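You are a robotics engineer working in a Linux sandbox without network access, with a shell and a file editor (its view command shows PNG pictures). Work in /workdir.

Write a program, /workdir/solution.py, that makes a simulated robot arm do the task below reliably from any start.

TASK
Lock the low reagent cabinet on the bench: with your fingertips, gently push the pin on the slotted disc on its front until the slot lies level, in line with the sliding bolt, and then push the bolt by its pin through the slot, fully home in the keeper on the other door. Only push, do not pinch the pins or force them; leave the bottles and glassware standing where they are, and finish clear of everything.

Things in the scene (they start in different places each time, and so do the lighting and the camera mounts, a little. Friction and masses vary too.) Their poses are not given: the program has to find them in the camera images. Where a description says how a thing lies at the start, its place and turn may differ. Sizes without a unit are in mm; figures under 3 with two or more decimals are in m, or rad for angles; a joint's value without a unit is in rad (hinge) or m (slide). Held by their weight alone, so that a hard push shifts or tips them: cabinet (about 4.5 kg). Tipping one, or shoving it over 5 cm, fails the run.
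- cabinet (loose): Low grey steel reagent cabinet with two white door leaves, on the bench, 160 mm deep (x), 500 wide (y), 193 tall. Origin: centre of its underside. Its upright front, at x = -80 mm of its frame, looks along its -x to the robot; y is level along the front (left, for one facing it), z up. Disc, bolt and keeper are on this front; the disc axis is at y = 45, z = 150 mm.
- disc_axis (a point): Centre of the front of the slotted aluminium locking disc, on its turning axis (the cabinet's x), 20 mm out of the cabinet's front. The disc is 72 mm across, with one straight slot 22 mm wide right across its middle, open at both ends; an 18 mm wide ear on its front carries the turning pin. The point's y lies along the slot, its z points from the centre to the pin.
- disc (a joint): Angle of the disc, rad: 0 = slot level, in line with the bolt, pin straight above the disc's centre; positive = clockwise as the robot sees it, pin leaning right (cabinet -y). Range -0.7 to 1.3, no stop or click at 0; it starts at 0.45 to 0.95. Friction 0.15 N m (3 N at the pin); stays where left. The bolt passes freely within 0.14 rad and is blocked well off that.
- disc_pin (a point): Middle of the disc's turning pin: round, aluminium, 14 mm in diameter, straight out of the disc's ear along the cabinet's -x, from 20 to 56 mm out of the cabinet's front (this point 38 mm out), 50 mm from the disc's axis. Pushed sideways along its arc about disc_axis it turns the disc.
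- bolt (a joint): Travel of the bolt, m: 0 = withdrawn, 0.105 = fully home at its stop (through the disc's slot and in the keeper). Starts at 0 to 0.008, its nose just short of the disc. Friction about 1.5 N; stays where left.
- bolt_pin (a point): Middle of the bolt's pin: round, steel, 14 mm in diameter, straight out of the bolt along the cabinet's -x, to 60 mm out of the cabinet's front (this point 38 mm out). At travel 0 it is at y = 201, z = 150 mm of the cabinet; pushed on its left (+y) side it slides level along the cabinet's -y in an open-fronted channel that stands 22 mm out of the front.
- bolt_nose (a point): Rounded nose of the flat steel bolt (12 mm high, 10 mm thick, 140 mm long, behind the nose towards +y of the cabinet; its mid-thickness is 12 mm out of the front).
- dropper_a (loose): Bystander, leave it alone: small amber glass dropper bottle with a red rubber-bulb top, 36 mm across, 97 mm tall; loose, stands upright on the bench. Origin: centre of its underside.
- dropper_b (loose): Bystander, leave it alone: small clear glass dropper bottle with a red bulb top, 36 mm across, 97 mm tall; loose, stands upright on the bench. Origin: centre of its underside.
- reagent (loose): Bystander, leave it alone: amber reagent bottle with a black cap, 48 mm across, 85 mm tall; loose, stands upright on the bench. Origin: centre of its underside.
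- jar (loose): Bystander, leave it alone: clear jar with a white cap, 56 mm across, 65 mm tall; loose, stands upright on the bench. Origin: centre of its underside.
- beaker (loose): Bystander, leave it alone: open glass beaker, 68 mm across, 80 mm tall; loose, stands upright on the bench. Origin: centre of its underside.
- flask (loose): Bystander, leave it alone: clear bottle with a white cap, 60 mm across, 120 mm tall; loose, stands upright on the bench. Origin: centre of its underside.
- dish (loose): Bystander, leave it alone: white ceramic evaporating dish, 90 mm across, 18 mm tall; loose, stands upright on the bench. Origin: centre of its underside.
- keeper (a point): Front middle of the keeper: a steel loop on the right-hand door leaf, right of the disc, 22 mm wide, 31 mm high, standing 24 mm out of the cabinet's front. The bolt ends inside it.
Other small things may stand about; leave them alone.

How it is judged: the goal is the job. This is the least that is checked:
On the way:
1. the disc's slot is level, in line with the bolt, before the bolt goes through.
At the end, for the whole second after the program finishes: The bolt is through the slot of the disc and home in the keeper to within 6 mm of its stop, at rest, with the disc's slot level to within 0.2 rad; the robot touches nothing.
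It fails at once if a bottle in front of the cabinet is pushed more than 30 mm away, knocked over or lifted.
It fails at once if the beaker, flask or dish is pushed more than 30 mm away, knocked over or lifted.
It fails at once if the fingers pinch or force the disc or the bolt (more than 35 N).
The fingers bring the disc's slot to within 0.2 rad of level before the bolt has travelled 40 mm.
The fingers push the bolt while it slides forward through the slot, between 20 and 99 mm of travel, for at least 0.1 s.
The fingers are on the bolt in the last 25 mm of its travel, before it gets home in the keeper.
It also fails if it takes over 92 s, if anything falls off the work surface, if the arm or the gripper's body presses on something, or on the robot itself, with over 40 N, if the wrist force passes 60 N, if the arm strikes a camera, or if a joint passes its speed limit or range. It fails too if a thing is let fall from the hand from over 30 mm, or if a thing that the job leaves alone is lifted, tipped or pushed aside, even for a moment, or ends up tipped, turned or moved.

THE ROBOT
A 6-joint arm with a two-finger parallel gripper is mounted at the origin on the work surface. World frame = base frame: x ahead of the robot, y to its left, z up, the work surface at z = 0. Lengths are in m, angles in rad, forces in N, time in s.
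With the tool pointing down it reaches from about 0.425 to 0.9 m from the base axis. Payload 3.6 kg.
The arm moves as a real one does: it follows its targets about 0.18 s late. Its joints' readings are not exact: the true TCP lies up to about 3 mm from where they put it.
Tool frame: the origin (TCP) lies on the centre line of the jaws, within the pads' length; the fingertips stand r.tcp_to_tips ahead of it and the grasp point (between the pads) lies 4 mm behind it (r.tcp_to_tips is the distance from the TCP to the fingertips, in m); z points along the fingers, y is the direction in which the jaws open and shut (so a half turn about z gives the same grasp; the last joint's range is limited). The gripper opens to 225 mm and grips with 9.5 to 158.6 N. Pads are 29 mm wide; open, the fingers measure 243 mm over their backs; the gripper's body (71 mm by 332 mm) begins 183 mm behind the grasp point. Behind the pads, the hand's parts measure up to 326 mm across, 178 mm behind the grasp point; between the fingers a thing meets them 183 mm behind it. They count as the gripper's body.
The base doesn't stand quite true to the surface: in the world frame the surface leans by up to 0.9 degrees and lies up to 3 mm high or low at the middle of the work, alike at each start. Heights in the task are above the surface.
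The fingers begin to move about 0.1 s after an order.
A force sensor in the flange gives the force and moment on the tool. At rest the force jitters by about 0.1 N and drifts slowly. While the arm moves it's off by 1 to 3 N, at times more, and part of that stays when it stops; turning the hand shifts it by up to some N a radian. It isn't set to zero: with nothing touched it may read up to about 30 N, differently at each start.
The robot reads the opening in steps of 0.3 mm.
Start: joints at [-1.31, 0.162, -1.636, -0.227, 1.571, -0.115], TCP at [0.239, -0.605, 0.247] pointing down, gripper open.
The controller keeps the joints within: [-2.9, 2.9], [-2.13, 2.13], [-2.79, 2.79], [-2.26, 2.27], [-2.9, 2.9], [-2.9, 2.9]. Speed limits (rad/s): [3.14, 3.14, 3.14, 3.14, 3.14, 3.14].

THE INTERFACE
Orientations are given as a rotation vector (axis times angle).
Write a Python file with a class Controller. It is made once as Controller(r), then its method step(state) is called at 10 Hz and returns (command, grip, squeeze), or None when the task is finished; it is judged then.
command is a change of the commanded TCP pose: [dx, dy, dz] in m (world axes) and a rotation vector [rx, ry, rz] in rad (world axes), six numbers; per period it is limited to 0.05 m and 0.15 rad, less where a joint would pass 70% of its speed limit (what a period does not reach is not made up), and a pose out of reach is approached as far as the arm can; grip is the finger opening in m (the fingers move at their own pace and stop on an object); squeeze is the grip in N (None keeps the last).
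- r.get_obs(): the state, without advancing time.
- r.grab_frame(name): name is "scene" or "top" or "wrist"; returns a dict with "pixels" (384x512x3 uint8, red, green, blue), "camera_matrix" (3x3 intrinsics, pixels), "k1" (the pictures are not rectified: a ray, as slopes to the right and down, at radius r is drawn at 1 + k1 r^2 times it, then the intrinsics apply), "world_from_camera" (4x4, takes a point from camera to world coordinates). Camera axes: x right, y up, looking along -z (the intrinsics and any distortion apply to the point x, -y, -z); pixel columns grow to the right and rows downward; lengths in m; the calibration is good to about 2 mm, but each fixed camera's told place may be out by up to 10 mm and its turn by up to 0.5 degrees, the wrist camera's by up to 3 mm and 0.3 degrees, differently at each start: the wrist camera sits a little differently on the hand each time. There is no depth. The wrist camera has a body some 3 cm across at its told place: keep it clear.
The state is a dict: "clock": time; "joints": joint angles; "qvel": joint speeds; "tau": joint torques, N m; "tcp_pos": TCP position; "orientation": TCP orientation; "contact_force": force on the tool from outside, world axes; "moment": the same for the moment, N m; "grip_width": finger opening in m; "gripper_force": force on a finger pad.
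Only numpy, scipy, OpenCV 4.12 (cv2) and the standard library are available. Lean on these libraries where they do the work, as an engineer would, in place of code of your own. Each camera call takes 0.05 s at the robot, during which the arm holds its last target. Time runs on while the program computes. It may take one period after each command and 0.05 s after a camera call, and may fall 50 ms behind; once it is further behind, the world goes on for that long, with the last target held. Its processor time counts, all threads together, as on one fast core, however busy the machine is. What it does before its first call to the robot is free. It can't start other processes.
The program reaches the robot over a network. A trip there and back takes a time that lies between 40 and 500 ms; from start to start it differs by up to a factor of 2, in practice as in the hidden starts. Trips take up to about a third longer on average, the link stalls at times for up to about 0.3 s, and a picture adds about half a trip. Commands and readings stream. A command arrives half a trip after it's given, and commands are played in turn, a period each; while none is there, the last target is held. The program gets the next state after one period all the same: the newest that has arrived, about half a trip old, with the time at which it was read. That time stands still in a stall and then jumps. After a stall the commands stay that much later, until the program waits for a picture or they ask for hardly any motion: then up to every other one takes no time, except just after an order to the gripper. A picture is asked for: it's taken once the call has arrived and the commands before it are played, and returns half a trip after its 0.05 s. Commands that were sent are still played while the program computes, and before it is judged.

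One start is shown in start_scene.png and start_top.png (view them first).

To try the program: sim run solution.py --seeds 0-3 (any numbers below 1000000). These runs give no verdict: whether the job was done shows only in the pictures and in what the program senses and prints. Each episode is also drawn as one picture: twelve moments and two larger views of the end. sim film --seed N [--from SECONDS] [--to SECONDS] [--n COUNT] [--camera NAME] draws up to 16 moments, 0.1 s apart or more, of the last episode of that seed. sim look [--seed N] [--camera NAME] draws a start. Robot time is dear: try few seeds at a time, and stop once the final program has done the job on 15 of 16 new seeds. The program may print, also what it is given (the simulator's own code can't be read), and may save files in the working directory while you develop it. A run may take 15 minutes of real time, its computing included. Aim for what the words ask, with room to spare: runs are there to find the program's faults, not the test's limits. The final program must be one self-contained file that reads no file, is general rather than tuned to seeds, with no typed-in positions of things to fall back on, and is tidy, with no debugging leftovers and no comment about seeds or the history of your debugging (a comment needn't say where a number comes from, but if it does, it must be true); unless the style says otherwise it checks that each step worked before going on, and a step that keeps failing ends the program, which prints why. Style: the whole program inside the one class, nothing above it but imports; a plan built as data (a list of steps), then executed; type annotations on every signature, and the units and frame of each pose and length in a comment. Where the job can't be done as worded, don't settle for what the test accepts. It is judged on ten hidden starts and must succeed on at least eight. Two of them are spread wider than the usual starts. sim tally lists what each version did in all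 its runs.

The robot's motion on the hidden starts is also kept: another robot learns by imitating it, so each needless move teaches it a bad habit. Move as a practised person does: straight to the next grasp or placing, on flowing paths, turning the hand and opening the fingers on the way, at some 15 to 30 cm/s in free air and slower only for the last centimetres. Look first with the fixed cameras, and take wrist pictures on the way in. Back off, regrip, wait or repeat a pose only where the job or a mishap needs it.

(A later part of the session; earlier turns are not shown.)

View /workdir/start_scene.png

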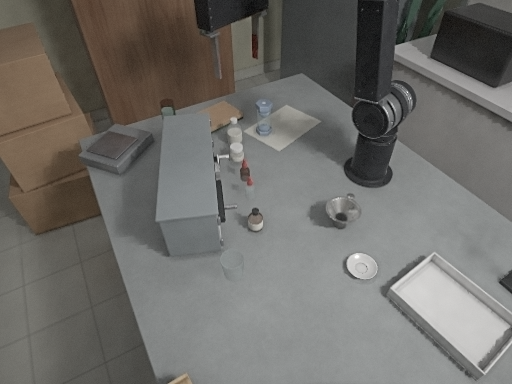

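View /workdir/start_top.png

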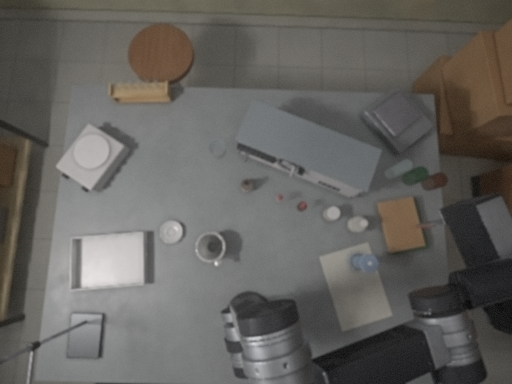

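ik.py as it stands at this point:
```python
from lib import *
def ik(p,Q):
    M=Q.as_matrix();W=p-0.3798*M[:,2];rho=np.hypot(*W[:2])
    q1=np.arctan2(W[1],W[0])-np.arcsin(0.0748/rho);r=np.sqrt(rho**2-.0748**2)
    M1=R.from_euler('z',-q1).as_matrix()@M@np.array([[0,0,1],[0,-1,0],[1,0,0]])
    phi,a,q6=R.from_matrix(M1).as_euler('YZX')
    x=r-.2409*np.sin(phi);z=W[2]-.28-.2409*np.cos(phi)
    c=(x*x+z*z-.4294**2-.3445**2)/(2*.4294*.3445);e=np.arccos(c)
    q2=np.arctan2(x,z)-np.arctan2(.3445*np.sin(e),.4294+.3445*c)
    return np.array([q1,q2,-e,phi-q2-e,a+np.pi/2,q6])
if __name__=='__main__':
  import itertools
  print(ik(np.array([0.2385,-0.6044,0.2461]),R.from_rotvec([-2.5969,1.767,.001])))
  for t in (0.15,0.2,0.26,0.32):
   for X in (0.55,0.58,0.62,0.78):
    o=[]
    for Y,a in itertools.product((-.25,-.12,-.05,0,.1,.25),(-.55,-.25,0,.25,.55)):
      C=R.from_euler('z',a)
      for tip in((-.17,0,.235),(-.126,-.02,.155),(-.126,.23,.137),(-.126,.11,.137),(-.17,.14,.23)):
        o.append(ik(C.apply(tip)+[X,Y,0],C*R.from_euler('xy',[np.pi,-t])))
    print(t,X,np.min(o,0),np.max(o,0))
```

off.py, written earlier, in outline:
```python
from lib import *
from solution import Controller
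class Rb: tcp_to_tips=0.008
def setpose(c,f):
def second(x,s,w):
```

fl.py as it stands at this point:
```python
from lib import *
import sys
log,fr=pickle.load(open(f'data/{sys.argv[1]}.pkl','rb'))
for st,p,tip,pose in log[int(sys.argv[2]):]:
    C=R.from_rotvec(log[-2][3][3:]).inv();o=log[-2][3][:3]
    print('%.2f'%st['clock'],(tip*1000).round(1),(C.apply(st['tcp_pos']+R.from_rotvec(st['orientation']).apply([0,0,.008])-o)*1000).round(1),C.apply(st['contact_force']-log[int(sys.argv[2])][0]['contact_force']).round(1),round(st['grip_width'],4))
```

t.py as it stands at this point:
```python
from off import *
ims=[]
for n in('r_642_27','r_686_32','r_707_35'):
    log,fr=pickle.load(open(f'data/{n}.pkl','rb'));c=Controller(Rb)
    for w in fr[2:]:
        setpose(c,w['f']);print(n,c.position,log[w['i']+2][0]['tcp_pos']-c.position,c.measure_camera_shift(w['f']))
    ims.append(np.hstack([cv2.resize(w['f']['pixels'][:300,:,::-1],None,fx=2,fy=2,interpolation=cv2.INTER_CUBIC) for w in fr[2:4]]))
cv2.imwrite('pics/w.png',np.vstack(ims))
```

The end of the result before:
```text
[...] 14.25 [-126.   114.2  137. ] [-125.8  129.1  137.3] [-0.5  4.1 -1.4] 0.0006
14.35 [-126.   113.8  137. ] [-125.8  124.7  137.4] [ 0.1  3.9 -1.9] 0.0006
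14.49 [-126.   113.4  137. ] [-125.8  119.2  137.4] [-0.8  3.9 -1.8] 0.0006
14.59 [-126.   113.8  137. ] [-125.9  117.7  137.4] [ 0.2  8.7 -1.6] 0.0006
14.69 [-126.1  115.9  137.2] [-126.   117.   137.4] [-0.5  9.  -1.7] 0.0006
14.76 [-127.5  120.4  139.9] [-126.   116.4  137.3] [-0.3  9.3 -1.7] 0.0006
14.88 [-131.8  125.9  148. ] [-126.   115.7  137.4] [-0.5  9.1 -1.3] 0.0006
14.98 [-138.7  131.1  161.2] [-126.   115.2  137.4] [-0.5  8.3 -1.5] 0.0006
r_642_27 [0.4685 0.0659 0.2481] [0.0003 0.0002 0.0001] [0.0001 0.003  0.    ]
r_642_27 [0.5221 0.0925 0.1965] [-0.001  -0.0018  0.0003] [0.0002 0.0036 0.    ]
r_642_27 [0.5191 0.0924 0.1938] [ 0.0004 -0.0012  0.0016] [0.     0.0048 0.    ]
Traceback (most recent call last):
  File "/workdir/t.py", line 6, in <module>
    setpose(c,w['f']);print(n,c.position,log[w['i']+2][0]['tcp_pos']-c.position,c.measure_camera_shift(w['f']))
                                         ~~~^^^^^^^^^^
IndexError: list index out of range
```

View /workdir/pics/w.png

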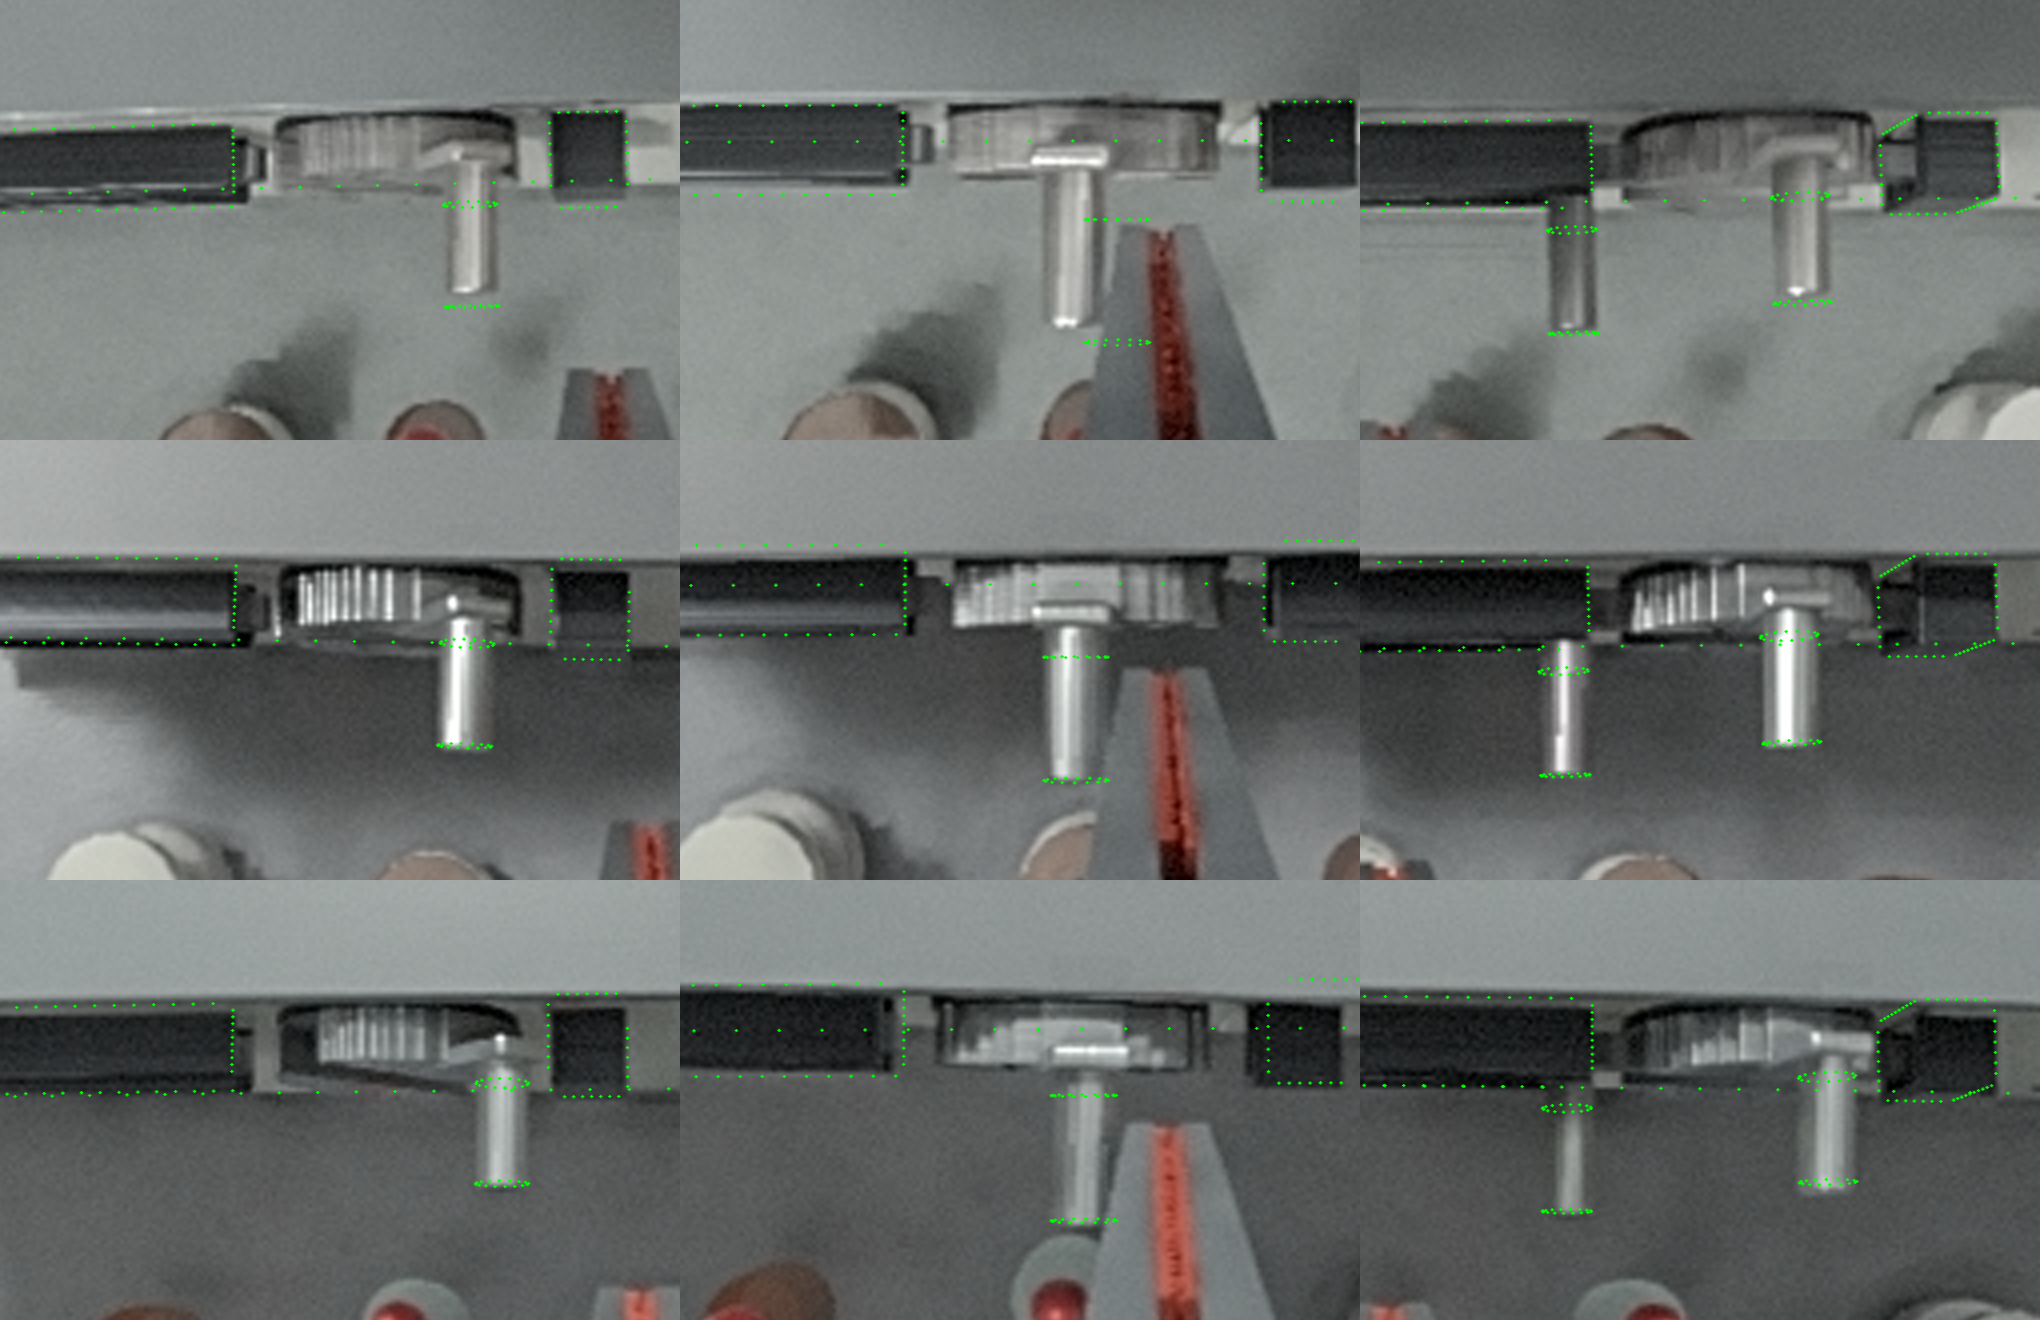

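```bash
cd /workdir; sed -i "s/log\[w\['i'\]+2\]/log[min(w['i']+2,len(log)-1)]/" t.py; python t.py; cat > t2.py <<'E'
from ik import *
log,fr=pickle.load(open('data/r_707_35.pkl','rb'))
ref=[l for l in log if l[0]['clock']>9.3][0][0];C=R.from_rotvec(log[-2][3][3:]).inv()
p=ref['tcp_pos'];Q=R.from_rotvec(ref['orientation'])
for i,(st,pp,tip,_) in enumerate(log):
    if 6.9<st['clock']<9.6: print('%.2f'%st['clock'],(st['joints']-ref['joints'])*1000,(st['tau']-ref['tau']).round(1),C.apply(st['contact_force']-ref['contact_force']).round(1),C.apply(st['moment']-ref['moment']).round(2))
E
python t2.py
```

View /workdir/pics/w.png

```text
r_642_27 [0.4685 0.0659 0.2481] [0.0003 0.0002 0.0001] [0.0001 0.003  0.    ]
r_642_27 [0.5221 0.0925 0.1965] [-0.001  -0.0018  0.0003] [0.0002 0.0036 0.    ]
r_642_27 [0.5191 0.0924 0.1938] [ 0.0004 -0.0012  0.0016] [0.     0.0048 0.    ]
r_642_27 [0.5098 0.2235 0.2351] [ 0.0126 -0.0148 -0.0319] [0.     0.0041 0.    ]
r_686_32 [0.5098 0.0544 0.2481] [0.0003 0.0002 0.0001] [ 0.0006 -0.0003  0.    ]
r_686_32 [0.5662 0.0968 0.2   ] [-0.0013 -0.0009 -0.    ] [ 0.0003 -0.0002  0.    ]
r_686_32 [0.5478 0.2267 0.2376] [ 0.0101 -0.0114 -0.0264] [0.0007 0.0003 0.    ]
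r_707_35 [0.5323 0.0046 0.2481] [0.0002 0.0001 0.0002] [ 0.0011 -0.0002  0.    ]
r_707_35 [0.5781 0.0594 0.1964] [ 0.0008 -0.001   0.0017] [0.0009 0.0001 0.    ]
r_707_35 [0.5227 0.1842 0.238 ] [ 0.0094 -0.0059 -0.0198] [ 0.0028 -0.0002  0.    ]
6.94 [-83.0732  16.1559 -29.9818 -48.6566  18.8568 -81.3708] [ 26.4  52.7 -33.4 -14.1  -3.4   3.7] [-0.3 -1.4  0.5] [-0.04  0.02 -0.05]
7.04 [-79.843   27.9977 -38.462  -67.0674  18.1323 -78.0905] [ 26.9  51.3 -33.3 -13.8  -3.3   3.7] [-0.2 -0.2  0.4] [-0.06  0.02 -0.01]
7.11 [-76.4449  32.9269 -41.9805 -74.8607  17.351  -74.7711] [ 26.9  50.6 -33.1 -13.5  -3.4   3.7] [ 0.6 -0.7 -0. ] [-0.05  0.   -0.02]
7.26 [-66.4522  35.7974 -44.0811 -79.359   15.2202 -65.09  ] [ 26.3  43.1 -29.5 -10.6  -3.4   3.7] [ 0.3 -0.7  0.5] [-0.03  0.01 -0.04]
7.34 [-61.1456  35.7489 -44.0094 -79.4302   9.9735 -59.4507] [ 31.9  16.4 -17.   -0.2  -0.4   3.7] [ 2.2 -9.6  4.6] [-2.84 -0.89 -0.81]
7.47 [-52.5692  34.0158 -42.7226 -71.3382   7.8981 -50.641 ] [31.1 -1.4 -3.3  1.7 -1.2  3.6] [ 4.1 -8.2  1. ] [-2.58 -1.51 -0.81]
7.57 [-46.4308  30.3268 -38.5352 -61.3478   7.1429 -44.6158] [29.9 -0.7 -2.7  1.2 -1.6  3.7] [ 2.3 -6.4  1.5] [-1.89 -0.7  -0.59]
7.64 [-41.1162  26.9317 -34.5636 -53.5209   6.1133 -39.511 ] [30.1 -0.2 -2.7  1.3 -1.5  3.7] [ 2.7 -6.3  0.9] [-1.95 -0.64 -0.59]
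7.78 [-31.4182  21.0733 -27.3681 -41.0799   3.3939 -29.9777] [30.5  1.3 -3.4  1.6 -1.2  3.7] [ 1.7 -7.1  2.8] [-2.16 -0.53 -0.68]
7.88 [-23.0574  16.9901 -21.9574 -32.0704   1.3547 -21.8203] [30.6  2.1 -3.7  1.7 -1.2  3.7] [ 0.6 -6.9  4.5] [-2.21 -0.49 -0.67]
7.97 [-16.3887  14.3514 -18.1367 -26.0579  -0.1726 -15.2662] [30.   3.  -4.1  1.8 -1.2  3.6] [ 0.2 -7.2  5.9] [-2.15 -0.45 -0.66]
8.07 [ -8.8423  11.9443 -14.3593 -20.3164  -1.6557  -8.0053] [30.3  3.2 -4.2  2.  -1.3  3.7] [-0.1 -6.8  5.8] [-2.09 -0.49 -0.65]
8.16 [ -2.2553  10.252  -11.4575 -15.9993  -2.8887  -1.561 ] [29.7  3.6 -4.5  2.  -1.5  3.6] [-0.1 -6.3  5.5] [-1.9  -0.49 -0.6 ]
8.26 [  3.634    8.9748  -9.1657 -12.6671  -3.8211   4.0292] [28.9  3.7 -4.6  2.  -1.7  3.6] [ 0.4 -6.2  6.3] [-1.7  -0.59 -0.53]
8.37 [  7.3861   8.3312  -7.8565 -10.5521  -4.1604   7.573 ] [28.4  3.1 -4.   1.7 -1.9  3.6] [ 0.9 -5.3  4.7] [-1.5  -0.59 -0.47]
8.48 [ 8.7498  8.1234 -7.3577 -9.6222 -4.2495  8.7834] [28.4  3.  -4.   1.8 -2.   3.6] [ 0.8 -5.   5.2] [-1.42 -0.6  -0.45]
8.57 [ 8.7581  7.9366 -7.2233 -9.3865 -4.2666  8.8067] [18.2  2.7 -4.   1.8 -1.9  3.2] [ 1.  -5.4  5.1] [-1.44 -0.67 -0.45]
9.27 [ 0.2495  0.072  -0.198  -0.1    -0.211   0.3518] [ 0.  0. -0.  0.  0. -0.] [ 0.2 -0.2 -0.3] [-0.03 -0.   -0.02]
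9.39 [0. 0. 0. 0. 0. 0.] [0. 0. 0. 0. 0. 0.] [0. 0. 0.] [0. 0. 0.]
9.49 [-0.0636 -0.1039  0.1273  0.0497  0.1028 -0.157 ] [-0. -0.  0.  0. -0. -0.] [ 0.3 -0.1  0.2] [-0.02  0.   -0.01]
9.57 [-0.0738 -0.1164  0.1713  0.18    0.1647 -0.2618] [-0.  -0.3  0.1  0.  -0.  -0. ] [ 0.2  0.  -0.2] [-0.02 -0.   -0.02]
```

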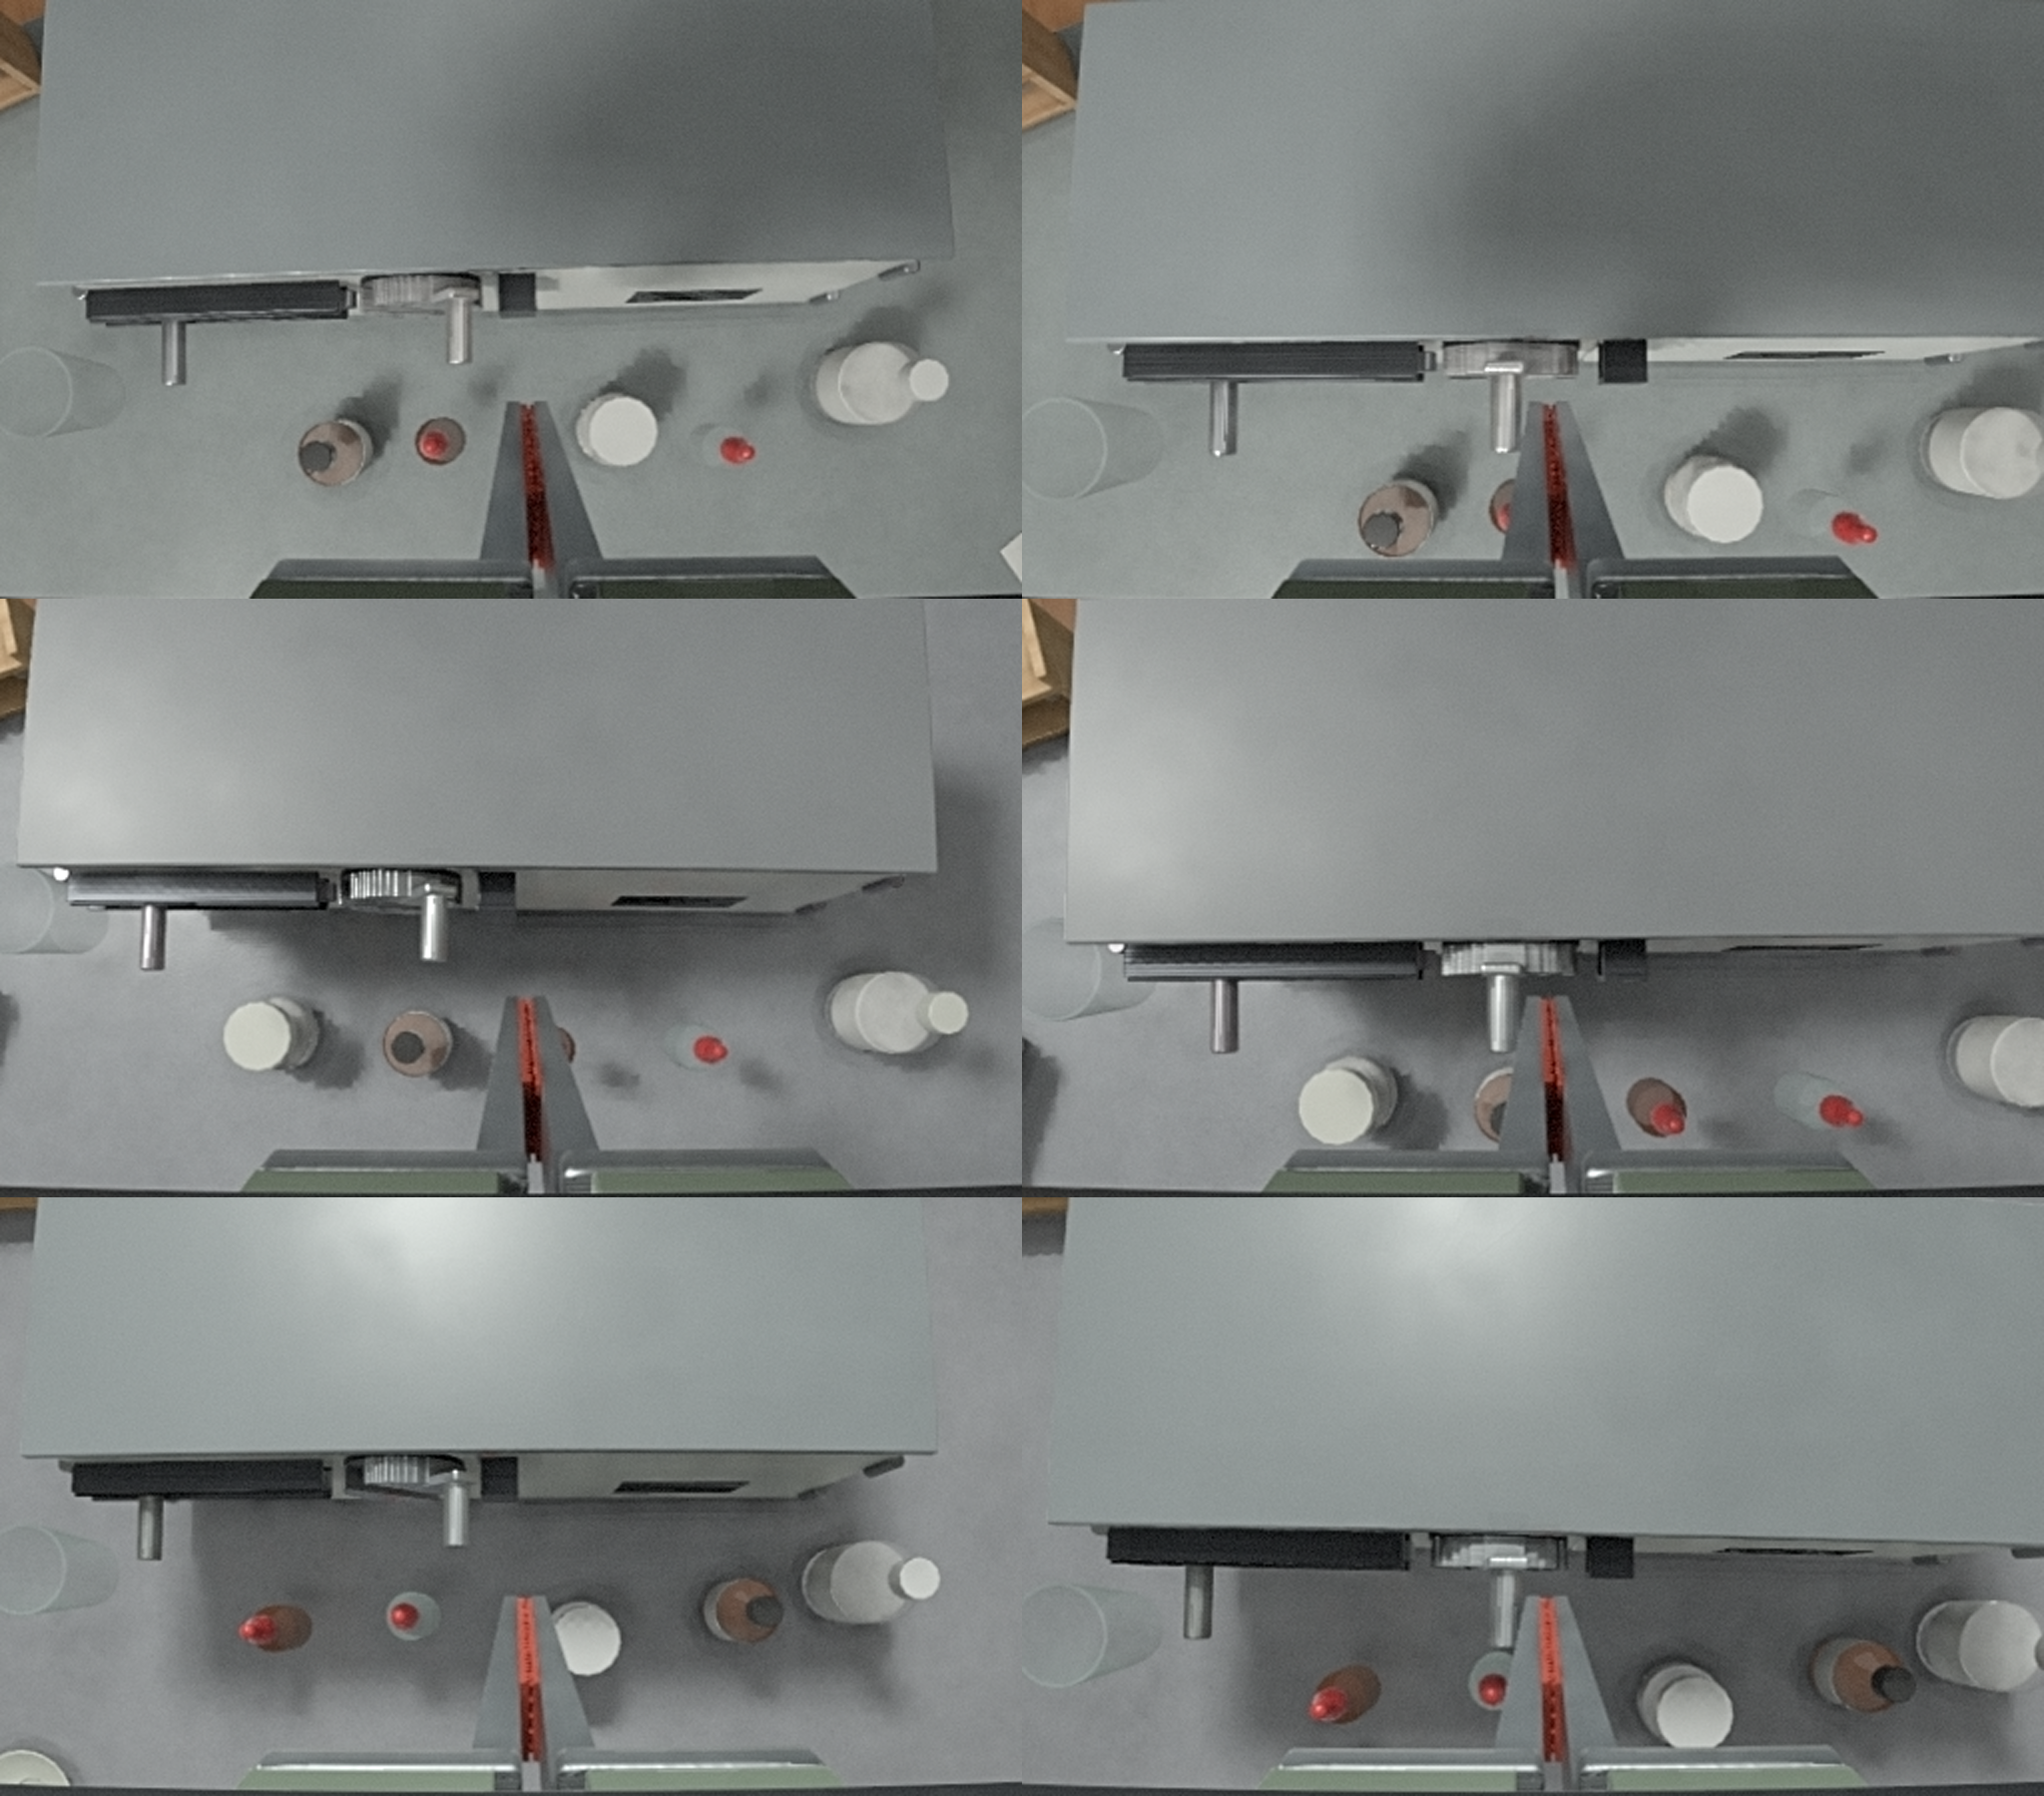

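```bash
cd /workdir; cat > t3.py <<'E'
from off import *
rows=[]
for n,ks,ps in(('r_642_27',(2,3),[.6364,.029,0,-.003,.008,-.3075]),('r_707_35',(2,),[.7055,.0405,0,-.003,.008,.060]),('r_686_32',(2,),[.6785,.0405,0,-.003,.008,-.254])):
  log,fr=pickle.load(open(f'data/{n}.pkl','rb'));c=Controller(Rb)
  for k in ks:
    f=fr[k]['f'];setpose(c,f);c.camera_shift=c.measure_camera_shift(f)
    xs=-.065-np.arange(500)/6000;ys=.265-np.arange(2000)/6000
    P=np.stack([*np.meshgrid(xs,ys,indexing='ij'),np.full((500,2000),.160)],-1)
    im=cv2.remap(f['pixels'][...,::-1].copy(),c.cabinet_pixels(f,np.array(ps),P).astype(np.float32),None,cv2.INTER_CUBIC)
    im=(255*(im/255)**.7).astype(np.uint8);print(c.eye(f,np.array(ps)))
    for x in range(70,150,10):
      for y in range(260,-70,-10): cv2.circle(im,((265-y)*6,(x-65)*6),1,(0,255,0) if y%50 else (0,0,255),-1)
    rows.append(im)
cv2.imwrite('pics/w.png',np.vstack(rows))
E
python t3.py; python fl.py r_642_27 40 | tail -45 | head -36
```

View /workdir/pics/w.png

```text
[-0.1621 -0.0126  0.5456]
[-0.1217  0.0286  0.4946]
[-0.1665 -0.0214  0.5454]
[-0.1579 -0.0253  0.5456]
14.79 [-126.   164.4  137. ] [-127.3  197.3  134.4] [-0.   2.1 -0.8] 0.0006
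14.82 [-126.   159.9  137. ] [-127.3  196.2  134.6] [-0.5  2.4 -0.6] 0.0006
14.90 [-126.   155.4  137. ] [-127.2  192.6  135.3] [-0.5  1.7 -1.4] 0.0006
15.03 [-126.   150.9  137. ] [-127.   187.1  136.1] [-0.4  1.8 -1.4] 0.0006
15.21 [-126.   146.4  137. ] [-127.   179.   136.4] [-0.5  1.9 -0.9] 0.0006
15.28 [-126.   141.9  137. ] [-127.   176.   136.5] [-0.2  2.3 -1.3] 0.0006
15.38 [-126.   137.4  137. ] [-127.   171.2  136.5] [-0.5  1.7 -1.1] 0.0006
15.48 [-126.   132.9  137. ] [-127.   166.7  136.5] [-1.4  2.1 -0.4] 0.0006
15.58 [-126.   128.4  137. ] [-127.   162.2  136.5] [-0.7  1.5 -0.8] 0.0006
15.68 [-126.   123.9  137. ] [-127.1  157.7  136.5] [-0.5  2.5 -0.9] 0.0006
15.81 [-126.   119.7  137. ] [-127.   152.1  136.6] [-1.5  2.2 -0.2] 0.0006
15.91 [-126.   116.6  137. ] [-127.   147.6  136.6] [-1.4  3.1 -0.8] 0.0006
16.01 [-126.   115.2  137. ] [-127.   143.1  136.6] [-2.   2.3  0.6] 0.0006
16.11 [-126.  115.  137.] [-127.   138.6  136.6] [-1.5  2.3  0.4] 0.0006
16.18 [-126.   114.6  137. ] [-126.9  135.5  136.6] [-1.7  2.2  0.2] 0.0006
16.27 [-126.   114.2  137. ] [-127.   131.   136.6] [-1.3  1.9  0.1] 0.0006
16.40 [-126.   113.8  137. ] [-126.9  125.4  136.6] [-2.2  1.4  0.5] 0.0006
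16.51 [-126.   113.4  137. ] [-126.9  120.9  136.6] [-1.5  2.6  0.5] 0.0006
16.60 [-126.  113.  137.] [-126.9  117.8  136.6] [-1.6  1.6  0.4] 0.0006
16.68 [-126.   112.6  137. ] [-126.9  116.1  136.6] [-1.8  2.2  0.6] 0.0006
16.75 [-126.   112.2  137. ] [-126.9  114.9  136.6] [-1.9  2.   0.5] 0.0006
16.90 [-126.   111.8  137. ] [-127.   113.9  136.6] [-1.   2.3  0.5] 0.0006
17.01 [-126.   111.4  137. ] [-126.9  113.5  136.6] [-1.1  1.8  0.6] 0.0006
17.07 [-126.  111.  137.] [-127.   113.3  136.6] [-1.1  1.8  0.6] 0.0006
17.14 [-126.   110.6  137. ] [-127.   112.9  136.5] [-1.3  2.4  0.9] 0.0006
17.30 [-126.   110.2  137. ] [-127.   112.3  136.6] [-1.5  1.9  0.7] 0.0006
17.39 [-126.   109.8  137. ] [-127.   112.   136.6] [-1.1  1.9  0.8] 0.0006
17.47 [-126.   109.4  137. ] [-127.   111.6  136.5] [-1.1  1.8  0.6] 0.0006
17.55 [-126.  109.  137.] [-127.1  111.7  136.6] [-0.4  4.  -0.5] 0.0006
17.68 [-126.   108.6  137. ] [-127.1  111.5  136.7] [ 0.6  6.1 -1.7] 0.0006
17.78 [-126.  109.  137.] [-127.2  111.2  136.7] [-0.1  6.3 -1.1] 0.0006
17.90 [-126.1  111.1  137.2] [-127.3  110.9  136.7] [-0.6  6.9 -0.8] 0.0006
17.99 [-127.5  115.6  139.9] [-127.3  110.6  136.6] [-1.   6.9 -0.4] 0.0006
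18.09 [-131.8  121.1  148. ] [-127.4  110.3  136.6] [-1.3  6.8 -0.1] 0.0006
18.15 [-138.7  126.3  161.2] [-127.4  110.1  136.6] [-1.2  7.  -0.2] 0.0006
18.25 [-146.7  131.3  176.4] [-127.5  109.8  136.6] [-1.7  6.8 -0.1] 0.0006
```

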